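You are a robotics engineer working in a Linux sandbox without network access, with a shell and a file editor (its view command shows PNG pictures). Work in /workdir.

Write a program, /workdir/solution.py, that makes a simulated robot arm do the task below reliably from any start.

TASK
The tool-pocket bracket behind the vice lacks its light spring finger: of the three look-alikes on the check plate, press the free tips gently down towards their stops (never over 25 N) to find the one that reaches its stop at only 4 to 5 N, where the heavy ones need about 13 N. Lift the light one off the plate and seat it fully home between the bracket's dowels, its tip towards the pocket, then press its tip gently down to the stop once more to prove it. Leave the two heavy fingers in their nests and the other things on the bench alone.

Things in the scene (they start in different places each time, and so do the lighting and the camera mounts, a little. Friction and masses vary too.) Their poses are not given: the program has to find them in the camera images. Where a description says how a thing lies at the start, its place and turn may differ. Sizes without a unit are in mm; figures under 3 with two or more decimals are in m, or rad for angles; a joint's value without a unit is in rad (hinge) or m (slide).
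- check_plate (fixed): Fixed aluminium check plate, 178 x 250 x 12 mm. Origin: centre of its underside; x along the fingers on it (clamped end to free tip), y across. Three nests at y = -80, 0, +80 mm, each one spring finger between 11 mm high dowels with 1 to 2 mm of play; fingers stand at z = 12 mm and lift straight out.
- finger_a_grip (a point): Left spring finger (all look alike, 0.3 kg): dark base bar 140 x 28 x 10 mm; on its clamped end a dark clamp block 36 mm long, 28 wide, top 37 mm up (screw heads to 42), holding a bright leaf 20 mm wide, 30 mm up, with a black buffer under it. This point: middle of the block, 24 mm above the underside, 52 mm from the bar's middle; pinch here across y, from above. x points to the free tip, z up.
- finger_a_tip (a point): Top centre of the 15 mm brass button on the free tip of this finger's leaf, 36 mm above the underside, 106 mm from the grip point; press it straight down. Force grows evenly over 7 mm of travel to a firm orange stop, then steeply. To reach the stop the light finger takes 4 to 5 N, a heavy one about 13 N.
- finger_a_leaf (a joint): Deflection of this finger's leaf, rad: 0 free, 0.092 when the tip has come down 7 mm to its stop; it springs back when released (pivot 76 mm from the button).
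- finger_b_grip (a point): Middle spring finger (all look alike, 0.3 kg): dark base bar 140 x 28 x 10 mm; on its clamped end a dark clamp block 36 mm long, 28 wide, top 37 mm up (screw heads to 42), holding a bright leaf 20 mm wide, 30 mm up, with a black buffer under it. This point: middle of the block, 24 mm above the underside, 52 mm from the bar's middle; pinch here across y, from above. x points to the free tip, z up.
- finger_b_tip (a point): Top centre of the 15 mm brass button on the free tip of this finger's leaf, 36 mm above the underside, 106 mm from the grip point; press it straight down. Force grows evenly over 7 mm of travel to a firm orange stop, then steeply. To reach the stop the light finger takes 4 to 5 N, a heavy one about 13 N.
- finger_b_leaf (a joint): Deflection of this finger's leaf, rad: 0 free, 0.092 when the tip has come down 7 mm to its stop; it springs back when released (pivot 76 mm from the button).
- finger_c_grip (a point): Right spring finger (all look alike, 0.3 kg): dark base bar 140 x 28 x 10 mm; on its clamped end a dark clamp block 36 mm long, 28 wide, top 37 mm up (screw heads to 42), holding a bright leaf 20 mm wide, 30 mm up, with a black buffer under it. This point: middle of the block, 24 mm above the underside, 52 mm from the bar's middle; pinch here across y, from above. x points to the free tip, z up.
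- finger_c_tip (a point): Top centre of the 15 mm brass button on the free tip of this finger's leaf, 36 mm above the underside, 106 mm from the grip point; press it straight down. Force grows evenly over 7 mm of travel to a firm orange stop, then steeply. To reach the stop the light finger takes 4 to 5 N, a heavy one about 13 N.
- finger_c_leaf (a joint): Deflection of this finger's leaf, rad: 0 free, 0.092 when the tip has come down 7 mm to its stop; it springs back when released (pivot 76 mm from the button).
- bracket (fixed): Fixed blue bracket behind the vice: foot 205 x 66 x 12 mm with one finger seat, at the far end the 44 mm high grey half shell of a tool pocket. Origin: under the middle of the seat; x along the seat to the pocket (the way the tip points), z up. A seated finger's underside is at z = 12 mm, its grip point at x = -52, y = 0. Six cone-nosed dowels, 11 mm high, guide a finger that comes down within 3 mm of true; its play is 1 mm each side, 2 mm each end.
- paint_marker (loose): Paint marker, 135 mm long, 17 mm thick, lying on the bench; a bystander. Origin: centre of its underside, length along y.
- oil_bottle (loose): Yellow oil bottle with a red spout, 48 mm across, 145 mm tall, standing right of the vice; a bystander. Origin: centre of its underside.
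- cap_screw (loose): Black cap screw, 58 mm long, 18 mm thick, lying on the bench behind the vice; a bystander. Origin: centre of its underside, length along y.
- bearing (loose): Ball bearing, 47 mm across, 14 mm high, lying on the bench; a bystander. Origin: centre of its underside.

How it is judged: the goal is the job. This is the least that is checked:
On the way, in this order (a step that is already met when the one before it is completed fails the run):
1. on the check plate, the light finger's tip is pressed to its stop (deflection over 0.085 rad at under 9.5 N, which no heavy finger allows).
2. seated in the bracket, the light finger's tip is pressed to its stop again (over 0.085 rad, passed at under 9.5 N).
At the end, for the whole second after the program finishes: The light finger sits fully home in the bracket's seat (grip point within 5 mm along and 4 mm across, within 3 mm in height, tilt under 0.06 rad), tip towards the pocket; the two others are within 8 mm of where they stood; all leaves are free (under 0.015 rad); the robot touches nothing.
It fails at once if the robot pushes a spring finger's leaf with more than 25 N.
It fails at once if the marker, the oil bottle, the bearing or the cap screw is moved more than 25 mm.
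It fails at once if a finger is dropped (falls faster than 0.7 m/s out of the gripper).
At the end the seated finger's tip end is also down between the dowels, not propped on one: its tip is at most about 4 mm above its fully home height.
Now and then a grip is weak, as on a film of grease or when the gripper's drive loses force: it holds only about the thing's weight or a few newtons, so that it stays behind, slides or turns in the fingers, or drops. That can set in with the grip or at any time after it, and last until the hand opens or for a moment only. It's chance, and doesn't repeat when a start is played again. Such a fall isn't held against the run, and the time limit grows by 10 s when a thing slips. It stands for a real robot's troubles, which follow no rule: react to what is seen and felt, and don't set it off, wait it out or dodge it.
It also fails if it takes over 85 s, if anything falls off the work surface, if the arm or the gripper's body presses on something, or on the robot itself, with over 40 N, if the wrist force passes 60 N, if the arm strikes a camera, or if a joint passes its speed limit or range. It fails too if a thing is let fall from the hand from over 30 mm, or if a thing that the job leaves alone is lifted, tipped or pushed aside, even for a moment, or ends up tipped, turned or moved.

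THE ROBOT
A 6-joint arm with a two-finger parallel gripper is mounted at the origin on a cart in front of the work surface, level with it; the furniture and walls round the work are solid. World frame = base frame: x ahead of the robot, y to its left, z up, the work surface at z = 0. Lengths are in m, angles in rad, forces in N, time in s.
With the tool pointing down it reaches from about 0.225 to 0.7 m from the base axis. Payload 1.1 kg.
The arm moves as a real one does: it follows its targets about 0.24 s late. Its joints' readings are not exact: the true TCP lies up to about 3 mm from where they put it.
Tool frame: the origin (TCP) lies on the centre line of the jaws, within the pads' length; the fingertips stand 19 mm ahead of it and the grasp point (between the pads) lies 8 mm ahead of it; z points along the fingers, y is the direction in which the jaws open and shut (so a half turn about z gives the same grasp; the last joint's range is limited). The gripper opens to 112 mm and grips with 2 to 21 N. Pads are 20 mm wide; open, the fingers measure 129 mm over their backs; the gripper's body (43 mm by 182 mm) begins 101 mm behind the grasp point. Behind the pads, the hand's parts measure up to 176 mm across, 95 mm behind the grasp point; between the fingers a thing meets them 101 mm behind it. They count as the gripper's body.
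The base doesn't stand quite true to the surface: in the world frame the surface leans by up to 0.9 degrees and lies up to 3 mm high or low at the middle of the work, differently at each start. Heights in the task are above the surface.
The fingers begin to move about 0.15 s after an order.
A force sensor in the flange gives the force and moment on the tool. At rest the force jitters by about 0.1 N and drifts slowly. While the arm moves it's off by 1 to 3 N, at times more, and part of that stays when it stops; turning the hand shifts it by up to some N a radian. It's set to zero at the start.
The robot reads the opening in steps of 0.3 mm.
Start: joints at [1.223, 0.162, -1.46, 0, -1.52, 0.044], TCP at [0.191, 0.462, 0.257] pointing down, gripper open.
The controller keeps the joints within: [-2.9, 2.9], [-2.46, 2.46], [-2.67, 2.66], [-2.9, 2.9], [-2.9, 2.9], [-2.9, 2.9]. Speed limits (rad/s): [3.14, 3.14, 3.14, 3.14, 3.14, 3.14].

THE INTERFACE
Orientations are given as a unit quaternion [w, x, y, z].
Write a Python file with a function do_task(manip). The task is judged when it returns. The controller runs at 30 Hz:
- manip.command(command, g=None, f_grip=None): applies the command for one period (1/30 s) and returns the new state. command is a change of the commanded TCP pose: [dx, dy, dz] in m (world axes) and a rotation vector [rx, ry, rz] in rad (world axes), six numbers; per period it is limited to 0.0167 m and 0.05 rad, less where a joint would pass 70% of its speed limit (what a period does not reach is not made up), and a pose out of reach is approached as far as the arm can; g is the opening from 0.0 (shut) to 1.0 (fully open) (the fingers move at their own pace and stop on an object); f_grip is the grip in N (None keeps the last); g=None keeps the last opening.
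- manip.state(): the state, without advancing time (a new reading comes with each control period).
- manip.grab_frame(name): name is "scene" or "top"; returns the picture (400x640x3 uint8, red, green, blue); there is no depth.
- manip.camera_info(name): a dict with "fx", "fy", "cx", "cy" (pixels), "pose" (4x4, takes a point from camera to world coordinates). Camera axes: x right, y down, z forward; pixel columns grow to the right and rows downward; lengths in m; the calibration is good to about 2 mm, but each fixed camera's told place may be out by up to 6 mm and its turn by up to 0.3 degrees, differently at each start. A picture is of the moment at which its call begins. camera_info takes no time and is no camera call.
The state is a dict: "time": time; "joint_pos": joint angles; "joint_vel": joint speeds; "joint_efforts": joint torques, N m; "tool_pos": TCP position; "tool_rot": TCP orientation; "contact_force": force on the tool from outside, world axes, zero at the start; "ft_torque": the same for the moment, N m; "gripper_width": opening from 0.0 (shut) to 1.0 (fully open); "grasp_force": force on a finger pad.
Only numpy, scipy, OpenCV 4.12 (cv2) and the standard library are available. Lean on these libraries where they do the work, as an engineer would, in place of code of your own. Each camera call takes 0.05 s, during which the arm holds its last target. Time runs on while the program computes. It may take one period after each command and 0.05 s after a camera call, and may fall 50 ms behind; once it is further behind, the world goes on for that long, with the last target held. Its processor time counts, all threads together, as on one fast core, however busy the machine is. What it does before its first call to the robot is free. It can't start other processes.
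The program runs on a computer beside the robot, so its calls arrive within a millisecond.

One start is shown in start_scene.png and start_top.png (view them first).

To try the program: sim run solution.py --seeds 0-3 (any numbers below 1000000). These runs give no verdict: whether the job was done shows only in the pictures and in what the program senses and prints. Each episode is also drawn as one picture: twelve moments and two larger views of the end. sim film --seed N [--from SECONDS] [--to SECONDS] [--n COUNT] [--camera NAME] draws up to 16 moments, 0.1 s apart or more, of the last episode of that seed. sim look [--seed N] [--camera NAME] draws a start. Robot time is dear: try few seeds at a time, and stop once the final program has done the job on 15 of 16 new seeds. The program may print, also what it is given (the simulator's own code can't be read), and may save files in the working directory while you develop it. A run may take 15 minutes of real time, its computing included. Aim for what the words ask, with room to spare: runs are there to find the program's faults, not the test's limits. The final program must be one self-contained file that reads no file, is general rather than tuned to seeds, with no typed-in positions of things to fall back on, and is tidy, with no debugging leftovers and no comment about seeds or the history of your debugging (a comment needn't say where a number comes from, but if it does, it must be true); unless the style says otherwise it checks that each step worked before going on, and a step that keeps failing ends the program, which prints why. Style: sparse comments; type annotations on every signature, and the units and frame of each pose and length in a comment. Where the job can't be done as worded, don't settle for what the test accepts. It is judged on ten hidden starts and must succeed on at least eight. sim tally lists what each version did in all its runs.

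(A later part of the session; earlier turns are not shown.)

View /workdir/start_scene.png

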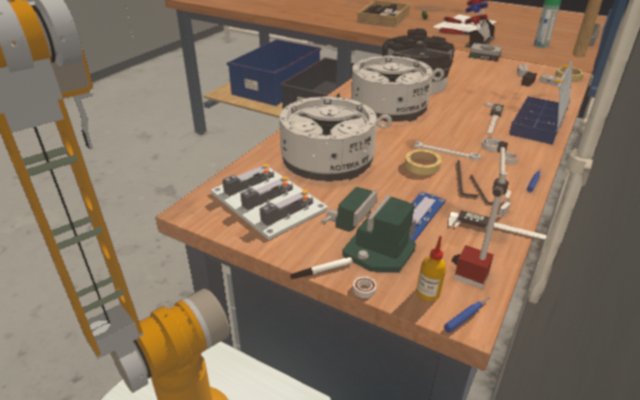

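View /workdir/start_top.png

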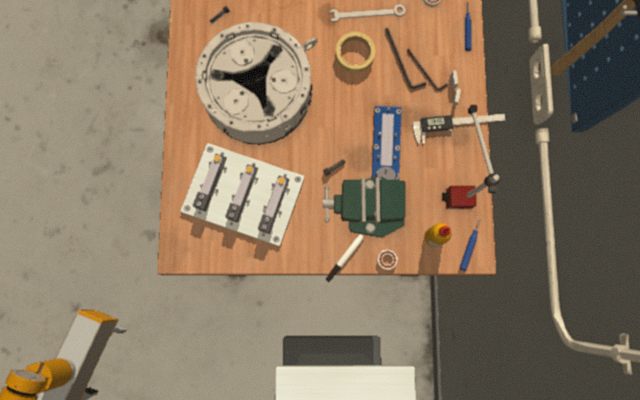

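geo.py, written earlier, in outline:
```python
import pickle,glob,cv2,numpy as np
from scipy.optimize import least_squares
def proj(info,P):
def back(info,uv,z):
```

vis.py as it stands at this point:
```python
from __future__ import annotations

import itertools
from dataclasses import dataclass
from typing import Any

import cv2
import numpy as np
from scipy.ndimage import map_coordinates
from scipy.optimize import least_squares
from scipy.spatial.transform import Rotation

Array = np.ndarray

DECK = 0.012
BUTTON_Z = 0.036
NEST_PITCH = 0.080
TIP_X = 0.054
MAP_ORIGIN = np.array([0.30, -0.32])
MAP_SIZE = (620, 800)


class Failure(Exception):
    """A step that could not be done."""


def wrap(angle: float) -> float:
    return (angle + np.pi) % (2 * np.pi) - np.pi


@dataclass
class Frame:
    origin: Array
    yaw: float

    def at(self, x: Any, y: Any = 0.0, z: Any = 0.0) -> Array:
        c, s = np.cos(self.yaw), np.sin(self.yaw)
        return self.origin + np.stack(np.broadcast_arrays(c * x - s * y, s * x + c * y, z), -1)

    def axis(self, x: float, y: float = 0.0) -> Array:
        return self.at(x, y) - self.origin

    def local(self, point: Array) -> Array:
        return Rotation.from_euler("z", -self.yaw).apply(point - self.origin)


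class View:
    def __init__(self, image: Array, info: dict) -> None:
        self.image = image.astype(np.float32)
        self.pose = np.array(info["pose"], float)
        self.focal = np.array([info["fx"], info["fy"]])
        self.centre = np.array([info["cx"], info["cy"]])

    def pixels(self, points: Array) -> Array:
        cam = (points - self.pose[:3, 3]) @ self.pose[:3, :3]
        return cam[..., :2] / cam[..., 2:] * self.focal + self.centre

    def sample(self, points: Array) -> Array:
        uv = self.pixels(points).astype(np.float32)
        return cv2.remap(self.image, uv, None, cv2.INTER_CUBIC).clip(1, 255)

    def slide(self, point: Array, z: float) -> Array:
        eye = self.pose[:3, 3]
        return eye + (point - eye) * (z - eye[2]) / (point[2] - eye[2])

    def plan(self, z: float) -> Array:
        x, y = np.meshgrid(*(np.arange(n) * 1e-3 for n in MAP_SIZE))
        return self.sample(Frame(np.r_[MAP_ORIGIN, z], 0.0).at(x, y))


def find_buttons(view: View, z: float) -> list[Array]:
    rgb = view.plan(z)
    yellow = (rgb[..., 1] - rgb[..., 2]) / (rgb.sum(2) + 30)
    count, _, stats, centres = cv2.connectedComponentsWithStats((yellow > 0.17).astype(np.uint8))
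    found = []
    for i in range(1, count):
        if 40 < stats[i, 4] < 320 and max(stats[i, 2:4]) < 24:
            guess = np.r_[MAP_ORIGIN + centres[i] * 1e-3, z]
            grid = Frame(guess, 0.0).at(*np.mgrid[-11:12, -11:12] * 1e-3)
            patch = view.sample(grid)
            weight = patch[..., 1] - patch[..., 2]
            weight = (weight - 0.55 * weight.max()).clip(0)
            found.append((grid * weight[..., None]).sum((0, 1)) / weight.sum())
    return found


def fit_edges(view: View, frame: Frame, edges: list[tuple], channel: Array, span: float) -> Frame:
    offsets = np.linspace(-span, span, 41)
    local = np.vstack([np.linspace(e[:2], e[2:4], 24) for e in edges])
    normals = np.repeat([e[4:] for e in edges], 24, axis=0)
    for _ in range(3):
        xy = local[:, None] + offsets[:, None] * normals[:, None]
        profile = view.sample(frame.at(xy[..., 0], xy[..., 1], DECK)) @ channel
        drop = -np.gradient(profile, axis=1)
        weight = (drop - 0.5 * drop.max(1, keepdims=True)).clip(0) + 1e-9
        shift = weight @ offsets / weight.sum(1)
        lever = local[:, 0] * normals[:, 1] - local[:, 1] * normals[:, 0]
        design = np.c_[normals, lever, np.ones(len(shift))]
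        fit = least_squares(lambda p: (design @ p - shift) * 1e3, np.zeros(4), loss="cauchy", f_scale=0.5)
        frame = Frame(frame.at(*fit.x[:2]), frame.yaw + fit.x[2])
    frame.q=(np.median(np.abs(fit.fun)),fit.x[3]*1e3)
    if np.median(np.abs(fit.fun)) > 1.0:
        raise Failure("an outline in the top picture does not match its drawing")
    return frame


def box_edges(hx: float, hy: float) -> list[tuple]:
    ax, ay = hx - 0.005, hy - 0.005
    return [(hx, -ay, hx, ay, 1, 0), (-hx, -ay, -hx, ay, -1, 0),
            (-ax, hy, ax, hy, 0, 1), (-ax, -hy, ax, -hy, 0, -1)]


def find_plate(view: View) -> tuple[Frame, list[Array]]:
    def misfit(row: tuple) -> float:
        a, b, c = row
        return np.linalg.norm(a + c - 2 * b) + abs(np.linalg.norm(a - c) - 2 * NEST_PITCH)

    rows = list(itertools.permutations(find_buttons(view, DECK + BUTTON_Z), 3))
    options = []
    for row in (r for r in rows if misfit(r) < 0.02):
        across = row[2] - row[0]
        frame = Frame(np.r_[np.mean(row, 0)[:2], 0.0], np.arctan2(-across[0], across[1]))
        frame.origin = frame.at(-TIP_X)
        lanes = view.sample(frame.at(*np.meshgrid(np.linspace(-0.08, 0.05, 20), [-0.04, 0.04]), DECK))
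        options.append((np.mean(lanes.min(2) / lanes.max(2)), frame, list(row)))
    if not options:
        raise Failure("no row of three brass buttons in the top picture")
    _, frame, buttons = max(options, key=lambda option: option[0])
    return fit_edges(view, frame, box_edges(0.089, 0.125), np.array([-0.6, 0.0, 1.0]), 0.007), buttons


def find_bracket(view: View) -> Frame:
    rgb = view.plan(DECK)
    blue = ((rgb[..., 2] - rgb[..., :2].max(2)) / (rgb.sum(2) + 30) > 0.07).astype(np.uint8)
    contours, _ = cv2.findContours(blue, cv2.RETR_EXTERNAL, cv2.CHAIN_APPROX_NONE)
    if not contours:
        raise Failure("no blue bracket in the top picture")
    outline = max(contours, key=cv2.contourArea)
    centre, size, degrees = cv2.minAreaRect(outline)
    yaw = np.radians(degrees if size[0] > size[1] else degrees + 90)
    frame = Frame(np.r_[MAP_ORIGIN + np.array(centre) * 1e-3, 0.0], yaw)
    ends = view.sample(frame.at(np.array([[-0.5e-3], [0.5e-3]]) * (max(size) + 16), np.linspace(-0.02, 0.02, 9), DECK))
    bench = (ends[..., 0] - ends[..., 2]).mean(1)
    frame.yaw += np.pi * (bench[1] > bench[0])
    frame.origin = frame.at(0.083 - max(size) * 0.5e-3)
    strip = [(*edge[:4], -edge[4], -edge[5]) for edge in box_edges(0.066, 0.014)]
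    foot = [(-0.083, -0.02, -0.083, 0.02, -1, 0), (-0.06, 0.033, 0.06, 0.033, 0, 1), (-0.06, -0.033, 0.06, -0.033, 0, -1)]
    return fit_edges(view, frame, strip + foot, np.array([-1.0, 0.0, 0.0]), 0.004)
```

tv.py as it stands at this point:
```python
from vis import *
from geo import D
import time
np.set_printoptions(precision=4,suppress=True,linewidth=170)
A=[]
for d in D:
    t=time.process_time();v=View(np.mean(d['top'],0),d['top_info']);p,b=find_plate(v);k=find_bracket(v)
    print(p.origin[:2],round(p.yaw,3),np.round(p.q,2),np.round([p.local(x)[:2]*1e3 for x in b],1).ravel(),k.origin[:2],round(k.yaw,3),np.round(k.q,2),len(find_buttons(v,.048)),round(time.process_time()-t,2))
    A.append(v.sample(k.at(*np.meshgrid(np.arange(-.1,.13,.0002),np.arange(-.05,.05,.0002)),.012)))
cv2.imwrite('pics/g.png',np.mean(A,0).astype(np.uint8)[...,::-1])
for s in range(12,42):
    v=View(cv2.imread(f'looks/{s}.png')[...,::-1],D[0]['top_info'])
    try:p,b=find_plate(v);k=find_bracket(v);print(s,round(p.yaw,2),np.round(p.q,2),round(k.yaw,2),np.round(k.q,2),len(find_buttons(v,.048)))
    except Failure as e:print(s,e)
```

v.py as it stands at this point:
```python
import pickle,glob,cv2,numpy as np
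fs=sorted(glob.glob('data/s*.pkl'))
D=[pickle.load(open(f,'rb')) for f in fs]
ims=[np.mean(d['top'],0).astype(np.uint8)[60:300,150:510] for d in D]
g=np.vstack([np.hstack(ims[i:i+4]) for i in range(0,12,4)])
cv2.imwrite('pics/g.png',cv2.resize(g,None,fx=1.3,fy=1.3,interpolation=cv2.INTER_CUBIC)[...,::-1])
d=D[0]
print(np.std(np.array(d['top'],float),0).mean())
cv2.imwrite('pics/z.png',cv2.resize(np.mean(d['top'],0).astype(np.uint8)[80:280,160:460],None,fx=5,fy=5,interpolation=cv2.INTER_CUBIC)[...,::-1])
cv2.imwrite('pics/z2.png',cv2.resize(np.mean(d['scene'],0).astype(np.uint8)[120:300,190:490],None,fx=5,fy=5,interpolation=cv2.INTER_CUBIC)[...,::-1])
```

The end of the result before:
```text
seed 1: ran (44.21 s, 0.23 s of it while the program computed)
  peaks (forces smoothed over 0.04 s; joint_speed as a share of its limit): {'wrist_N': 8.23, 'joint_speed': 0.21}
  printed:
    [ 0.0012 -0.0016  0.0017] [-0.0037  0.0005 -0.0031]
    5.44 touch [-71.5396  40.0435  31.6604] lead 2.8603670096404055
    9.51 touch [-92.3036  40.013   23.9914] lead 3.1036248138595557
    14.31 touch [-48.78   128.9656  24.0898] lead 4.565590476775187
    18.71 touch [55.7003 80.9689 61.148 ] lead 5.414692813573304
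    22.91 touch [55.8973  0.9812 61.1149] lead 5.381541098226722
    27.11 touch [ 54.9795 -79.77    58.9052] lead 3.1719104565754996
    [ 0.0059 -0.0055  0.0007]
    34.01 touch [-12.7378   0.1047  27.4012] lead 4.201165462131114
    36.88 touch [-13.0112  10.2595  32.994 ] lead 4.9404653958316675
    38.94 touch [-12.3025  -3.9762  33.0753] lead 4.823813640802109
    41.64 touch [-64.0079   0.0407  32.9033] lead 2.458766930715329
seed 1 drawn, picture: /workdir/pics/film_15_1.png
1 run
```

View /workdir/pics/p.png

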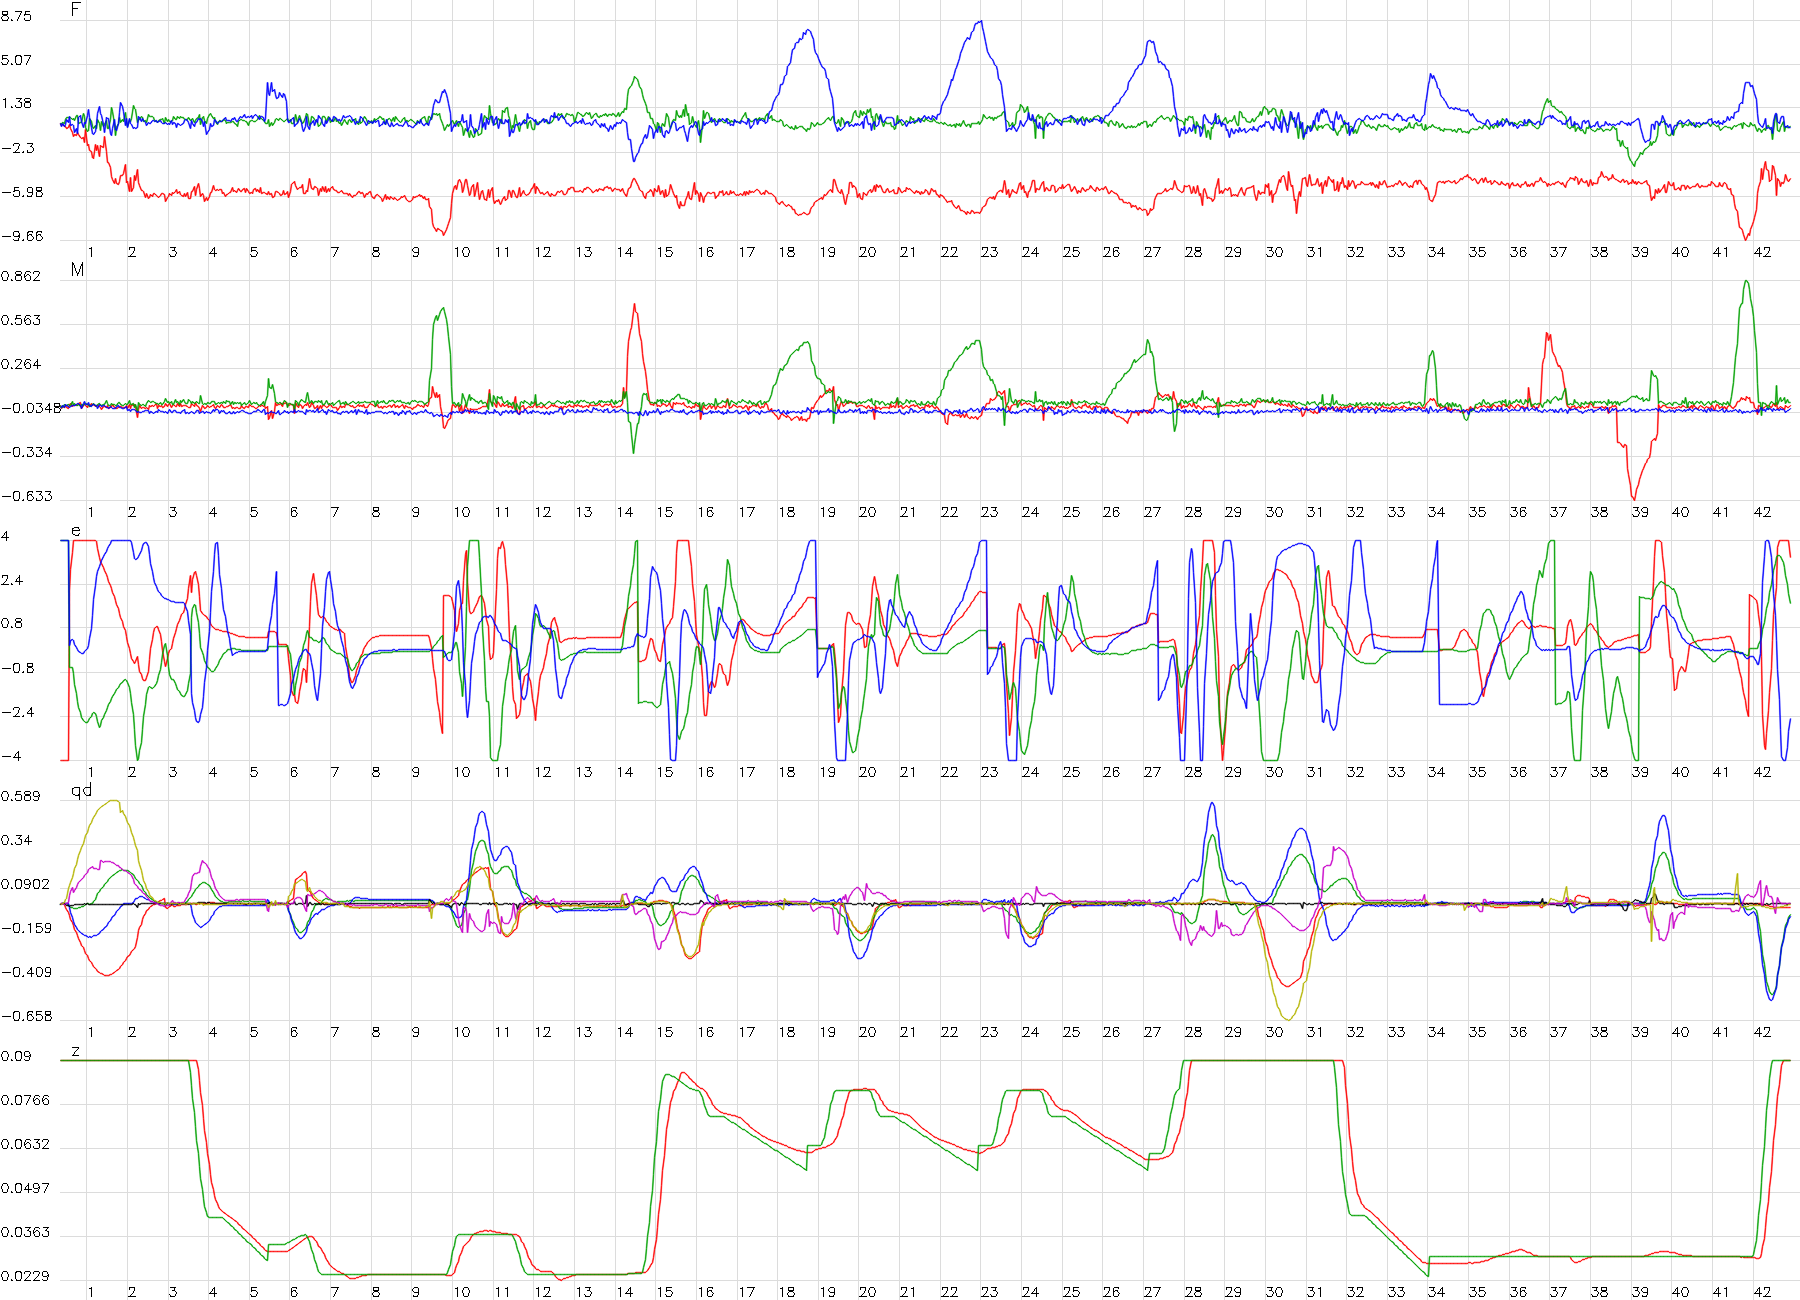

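```bash
cd /workdir; cat > solution.py <<'E'
"""Find the light spring finger by feel, seat it in the bracket and prove it.

Lengths are in m, angles in rad, forces in N. "World" is the robot's base frame as its
joint readings give it; "seen" is the same frame as the top camera gives it, some mm off.
A tool pose is [x, y, z, yaw, tilt]: the TCP in the world, the turn of the downward-pointing
tool about world z (not wrapped, so that it follows the last joint) and its lean about the jaw axis.
"""
from __future__ import annotations

import itertools
from collections import deque
from collections.abc import Callable
from dataclasses import dataclass
from typing import Any

import cv2
import numpy as np
from scipy.ndimage import map_coordinates, uniform_filter1d
from scipy.optimize import least_squares
from scipy.spatial.transform import Rotation

Array = np.ndarray
UP = np.array([0.0, 0.0, 1.0])

# Robot; lengths in m along the tool's or the links' own axes.
RATE = 30
START_JOINTS = np.array([1.223, 0.162, -1.46, 0.0, -1.52, 0.044])
LINKS = (("z", 1, (0, 0.0145, 0.1973)), ("y", 1, (0, 0, 0.3835)), ("y", -1, (0, 0, 0.4384)),
         ("z", 1, (0, -0.0365, 0)), ("y", -1, (0, 0, 0)), ("z", 1, (0, 0, 0.2962)))
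LAST_JOINT_LIMIT = 2.87
EASY_REACH = 0.70
FULL_OPENING = 0.112
PICK_OPENING = 0.056
FINGERTIP = 0.019
GRASP_POINT = 0.008
SHUT_TIP_HALF = (0.010, 0.008)
GRIP_FORCE = 21.0

# Spring finger; m in its own frame: origin under the middle of the bar, x to the tip, z up.
FINGER_WIDTH = 0.028
TIP_X = 0.054
BUTTON_Z = 0.036
GRIP_X = -0.047  # 5 mm ahead of the block's middle, nearer the centre of mass
GRIP_Z = 0.024

# Fixtures; m in their own frames, origin on the bench.
DECK = 0.012
DOWEL_TOP = 0.023
PLATE_HALF = (0.089, 0.125)
NEST_PITCH = 0.080
SEAT_HALF = (0.072, 0.015)
SIDE_DOWEL_X = 0.045
BRACKET_REAR = 0.083

CARRY_Z = 0.068  # m above the bench, underside of a carried finger; clears the other fingers

# Plan view of the workspace: corner in m (seen frame), size in cells of 1 mm.
MAP_ORIGIN = np.array([0.30, -0.32])
MAP_SIZE = (620, 800)


class Failure(Exception):
    """A step that could not be done."""


class Mishap(Exception):
    """Something went wrong that a fresh look and another try may mend."""


def wrap(angle: Any) -> Any:
    return (angle + np.pi) % (2 * np.pi) - np.pi


@dataclass
class Frame:
    """An upright frame: origin in m and yaw in rad, both world or both seen."""

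    origin: Array
    yaw: float

    def at(self, x: Any, y: Any = 0.0, z: Any = 0.0) -> Array:
        c, s = np.cos(self.yaw), np.sin(self.yaw)
        return self.origin + np.stack(np.broadcast_arrays(c * x - s * y, s * x + c * y, z), -1)

    def axis(self, x: float, y: float = 0.0) -> Array:
        return self.at(x, y) - self.origin

    def local(self, point: Array) -> Array:
        return Rotation.from_euler("z", -self.yaw).apply(point - self.origin)

    def moved(self, shift: Array) -> Frame:
        return Frame(self.origin + shift, self.yaw)


# ---------------------------------------------------------------- seeing


class View:
    """A picture with its calibration; points are in m, seen frame."""

    def __init__(self, image: Array, info: dict) -> None:
        self.image = image.astype(np.float32)
        self.pose = np.array(info["pose"], float)
        self.focal = np.array([info["fx"], info["fy"]])
        self.centre = np.array([info["cx"], info["cy"]])

    def pixels(self, points: Array) -> Array:
        cam = (points - self.pose[:3, 3]) @ self.pose[:3, :3]
        return cam[..., :2] / cam[..., 2:] * self.focal + self.centre

    def sample(self, points: Array) -> Array:
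        uv = self.pixels(points).astype(np.float32)
        return cv2.remap(self.image, uv, None, cv2.INTER_CUBIC).clip(1, 255)

    def slide(self, point: Array, z: float) -> Array:
        """The point at height z on the same line of sight."""
        eye = self.pose[:3, 3]
        return eye + (point - eye) * (z - eye[2]) / (point[2] - eye[2])

    def plan(self, z: float) -> Array:
        x, y = np.meshgrid(*(np.arange(n) * 1e-3 for n in MAP_SIZE))
        return self.sample(Frame(np.r_[MAP_ORIGIN, z], 0.0).at(x, y))


def find_buttons(view: View) -> list[Array]:
    """Brass buttons (m, seen), taken to be as high as that of a finger on a fixture."""
    z = DECK + BUTTON_Z
    rgb = view.plan(z)
    yellow = (rgb[..., 1] - rgb[..., 2]) / (rgb.sum(2) + 30)
    count, _, stats, centres = cv2.connectedComponentsWithStats((yellow > 0.17).astype(np.uint8))
    found = []
    for i in range(1, count):
        if 40 < stats[i, 4] < 320 and max(stats[i, 2:4]) < 24:
            grid = Frame(np.r_[MAP_ORIGIN + centres[i] * 1e-3, z], 0.0).at(*np.mgrid[-11:12, -11:12] * 1e-3)
            patch = view.sample(grid)
            weight = patch[..., 1] - patch[..., 2]
            weight = (weight - 0.55 * weight.max()).clip(0)
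            found.append((grid * weight[..., None]).sum((0, 1)) / weight.sum())
    return found


def box_edges(hx: float, hy: float) -> list[tuple]:
    """Sides of a centred rectangle as (x0, y0, x1, y1, outward normal); m, local."""
    ax, ay = hx - 0.005, hy - 0.005
    return [(hx, -ay, hx, ay, 1, 0), (-hx, -ay, -hx, ay, -1, 0),
            (-ax, hy, ax, hy, 0, 1), (-ax, -hy, ax, -hy, 0, -1)]


def fit_edges(view: View, frame: Frame, edges: list[tuple], channel: tuple, span: float) -> Frame:
    """Refine a seen frame so that `channel` falls across its deck-high edges, searching +-span m."""
    offsets = np.linspace(-span, span, 41)
    local = np.vstack([np.linspace(e[:2], e[2:4], 24) for e in edges])
    normals = np.repeat([e[4:] for e in edges], 24, axis=0)
    xy = local[:, None] + offsets[:, None] * normals[:, None]
    lever = local[:, 0] * normals[:, 1] - local[:, 1] * normals[:, 0]
    design = np.c_[normals, lever, np.ones(len(lever))]
    for _ in range(3):
        fall = -np.gradient(view.sample(frame.at(xy[..., 0], xy[..., 1], DECK)) @ channel, axis=1)
        weight = (fall - 0.5 * fall.max(1, keepdims=True)).clip(0) + 1e-9
        shift = weight @ offsets / weight.sum(1)
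        fit = least_squares(lambda p: (design @ p - shift) * 1e3, np.zeros(4), loss="cauchy", f_scale=0.5)
        frame = Frame(frame.at(*fit.x[:2]), frame.yaw + fit.x[2])
    if np.median(np.abs(fit.fun)) > 1.2:
        raise Failure("a fixture's outline in the top picture does not match its drawing")
    return frame


def find_plate(view: View, buttons: list[Array]) -> Frame:
    options = []
    for a, b, c in itertools.permutations(buttons, 3):
        if np.linalg.norm(a + c - 2 * b) + abs(np.linalg.norm(a - c) - 2 * NEST_PITCH) < 0.02:
            row = Frame((a + b + c) / 3 * (1, 1, 0), np.arctan2(a[0] - c[0], c[1] - a[1]))
            frame = row.moved(row.axis(-TIP_X))
            lanes = view.sample(frame.at(*np.meshgrid(np.linspace(-0.08, 0.05, 20), [-0.04, 0.04]), DECK))
            options.append((np.mean(lanes.min(2) / lanes.max(2)), frame))
    if not options:
        raise Failure("no row of three brass buttons in the top picture")
    greyest = max(options, key=lambda option: option[0])[1]
    return fit_edges(view, greyest, box_edges(*PLATE_HALF), (-0.6, 0.0, 1.0), 0.007)


def find_bracket(view: View) -> Frame:
    rgb = view.plan(DECK)
    blue = (rgb[..., 2] - rgb[..., :2].max(2)) / (rgb.sum(2) + 30) > 0.07
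    contours, _ = cv2.findContours(blue.astype(np.uint8), cv2.RETR_EXTERNAL, cv2.CHAIN_APPROX_NONE)
    if not contours:
        raise Failure("no blue bracket in the top picture")
    centre, size, degrees = cv2.minAreaRect(max(contours, key=cv2.contourArea))
    half = max(size) * 0.5e-3
    frame = Frame(np.r_[MAP_ORIGIN + np.array(centre) * 1e-3, 0.0], np.radians(degrees + 90 * (size[0] < size[1])))
    # Bare bench lies beyond the rear end; the pocket and the vice lie beyond the other.
    ends = view.sample(frame.at(np.array([[-1], [1]]) * (half + 0.008), np.linspace(-0.02, 0.02, 9), DECK))
    redness = (ends[..., 0] - ends[..., 2]).mean(1)
    frame.yaw += np.pi * (redness[1] > redness[0])
    strip = [(*edge[:4], -edge[4], -edge[5]) for edge in box_edges(0.066, 0.014)]
    foot = [(-BRACKET_REAR, -0.02, -BRACKET_REAR, 0.02, -1, 0),
            (-0.06, 0.033, 0.06, 0.033, 0, 1), (-0.06, -0.033, 0.06, -0.033, 0, -1)]
    return fit_edges(view, frame.moved(frame.axis(BRACKET_REAR - half)), strip + foot, (-1.0, 0.0, 0.0), 0.004)


class BenchMap:
    """Distances in m, in the plan view, to clutter, to bulky things and to the bench's edge."""

    def __init__(self, view: View, plate: Frame, bracket: Frame) -> None:
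        rgb = cv2.blur(view.plan(DECK), (3, 3))
        chroma = rgb / rgb.sum(2, keepdims=True)
        bare = np.linalg.norm(chroma - np.median(chroma[::8, ::8], (0, 1)), axis=2) < 0.055
        bare = cv2.morphologyEx(bare.astype(np.uint8), cv2.MORPH_OPEN, np.ones((5, 5)))
        bare = cv2.morphologyEx(bare, cv2.MORPH_CLOSE, np.ones((5, 5)))
        contours, _ = cv2.findContours(bare, cv2.RETR_EXTERNAL, cv2.CHAIN_APPROX_SIMPLE)
        large = np.vstack([c for c in contours if cv2.contourArea(c) > 3000])
        bench = cv2.fillConvexPoly(np.zeros_like(bare), cv2.convexHull(large), 1)
        bulky = bench & (1 - bare)
        for frame, (hx, hy) in ((plate, np.add(PLATE_HALF, 0.005)), (bracket, (0.095, 0.04))):
            corners = frame.at(hx * np.array([1, 1, -1, -1]), hy * np.array([1, -1, -1, 1]))
            cv2.fillConvexPoly(bulky, ((corners[:, :2] - MAP_ORIGIN) * 1e3).astype(np.int32), 0)
        bulky = cv2.morphologyEx(bulky, cv2.MORPH_OPEN, np.ones((31, 31)))
        self.fields = {name: cv2.distanceTransform(free, cv2.DIST_L2, 5) * 1e-3
                       for name, free in (("clutter", bare), ("bulky", 1 - bulky), ("edge", bench))}

    def distance(self, name: str, places: Array, outline: Array) -> Array:
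        """Least distance (m) from outline points (m, finger frame) at places [x, y, yaw] (seen)."""
        x, y, yaw = (places[..., i, None] for i in range(3))
        px = x + np.cos(yaw) * outline[:, 0] - np.sin(yaw) * outline[:, 1] - MAP_ORIGIN[0]
        py = y + np.sin(yaw) * outline[:, 0] + np.cos(yaw) * outline[:, 1] - MAP_ORIGIN[1]
        return map_coordinates(self.fields[name], [py * 1e3, px * 1e3], order=0, mode="nearest").min(-1)

    def route(self, start: Array, goal: Array) -> Array:
        """A short way [start, via, via, goal] of places [x, y, yaw] (m, rad, seen) clear of bulky things."""
        bar = np.c_[np.linspace(-0.07, 0.07, 5), np.zeros(5)]
        share = np.linspace(0, 1, 7)[:, None]
        rng = np.random.default_rng(0)
        best = np.linspace(start, goal, 4)
        for spread in (1.0, 0.5, 0.25):
            ways = np.repeat(best[None], 300, 0)
            ways[1:, 1:3] += rng.normal(size=(299, 2, 3)) * (0.05, 0.05, 0.5) * spread
            steps = np.diff(ways, axis=1)
            places = (ways[:, :-1, None] + share * steps[:, :, None]).reshape(len(ways), -1, 3)
            room = np.minimum(self.distance("bulky", places, bar), self.distance("edge", places, bar))
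            length = np.linalg.norm(steps * (1, 1, 0.14), axis=2).sum(1)
            best = ways[np.argmin(length + 2000 * ((0.05 - room).clip(0) ** 2).mean(1))]
        return best

    def free_spot(self, near: Frame) -> Frame:
        """A bare place (seen) to stand the finger, askew to the arm so that both grips are in range."""
        grid = np.mgrid[-0.26:0.261:0.01, -0.26:0.261:0.01].reshape(2, -1).T + near.origin[:2]
        bar = np.c_[np.linspace(-0.07, 0.07, 11), np.zeros(11)]
        jaws = np.array([[GRIP_X, -0.018], [GRIP_X, 0.018]])
        body = np.c_[np.full(7, GRIP_X + 0.01), np.linspace(-0.08, 0.08, 7)]
        grid = grid[self.distance("clutter", np.c_[grid, np.zeros(len(grid))], np.zeros((1, 2))) > 0.02]
        places = np.vstack([np.c_[grid, np.full(len(grid), near.yaw + turn)] for turn in np.arange(-2.2, 0.9, 0.15)])
        grip = places[:, :2] + GRIP_X * np.c_[np.cos(places[:, 2]), np.sin(places[:, 2])]
        askew = np.abs(np.sin(np.arctan2(grip[:, 1], grip[:, 0]) - places[:, 2])) > 0.42
        places = places[askew & (np.linalg.norm(grip, axis=1) < EASY_REACH)]
        room = np.minimum(self.distance("clutter", places, np.vstack([bar, jaws])) - 0.02,
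                          self.distance("bulky", places, body) - 0.035)
        if not len(room) or room.max() < 0:
            raise Failure("no free place on the bench to change the grip")
        score = (room.clip(None, 0.015) + 0.3 * self.distance("edge", places, bar).clip(None, 0.06)
                 - 0.02 * np.linalg.norm(places[:, :2] - near.origin[:2], axis=1) - (room < 0))
        x, y, yaw = places[np.argmax(score)]
        return Frame(np.array([x, y, 0.0]), yaw)
E
cat > tv2.py <<'E'
from solution import *
from geo import D
import time
V=[View(np.mean(d['top'],0),d['top_info']) for d in D]+[View(cv2.imread(f'looks/{s}.png')[...,::-1],D[0]['top_info']) for s in range(12,42)]
out=[]
for n,v in enumerate(V):
    t=time.process_time();p=find_plate(v,find_buttons(v));k=find_bracket(v);M=BenchMap(v,p,k);t1=time.process_time()
    im=v.plan(.012).astype(np.uint8);im[M.fields['clutter']==0]//=2;im[M.fields['bulky']==0,0]=200;im[M.fields['edge']==0,2]=200
    def draw(pl,c):
        f=Frame(np.r_[pl[:2],0],pl[2]);a=((f.at(np.array([-.07,.07]))[:,:2]-MAP_ORIGIN)*1e3).astype(int);cv2.line(im,a[0],a[1],c,4);cv2.circle(im,a[1],7,c,-1)
    f=p.moved(p.axis(0,.08*(n%3-1)));w=M.route(np.r_[f.origin[:2],f.yaw],np.r_[k.origin[:2],wrap(k.yaw-np.pi)-np.pi]);t2=time.process_time()
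    for a,b in zip(w,w[1:]):
        for u in np.linspace(a,b,4):draw(u,(0,255,0))
    try:s=M.free_spot(p.moved(p.axis(0,-.08)));draw(np.r_[s.origin[:2],s.yaw],(255,255,0))
    except Failure as e:print(n,p.yaw,e)
    if n<2:print(t1-t,t2-t1,time.process_time()-t2)
    im=cv2.resize(np.ascontiguousarray(np.rot90(im[::-1],1)),None,fx=.36,fy=.36,interpolation=cv2.INTER_AREA);cv2.putText(im,str(n),(0,20),0,.7,(255,255,255),2);out.append(im)
cv2.imwrite('pics/g.png',np.vstack([np.hstack(out[i:i+7]) for i in range(0,42,7)])[...,::-1])
E
python3 tv2.py
```

View /workdir/pics/g.png

```text
0.358585924 0.15399028300000017 0.029525548000000068
0.3195209280000002 0.11149001999999975 0.017012022000000293
```

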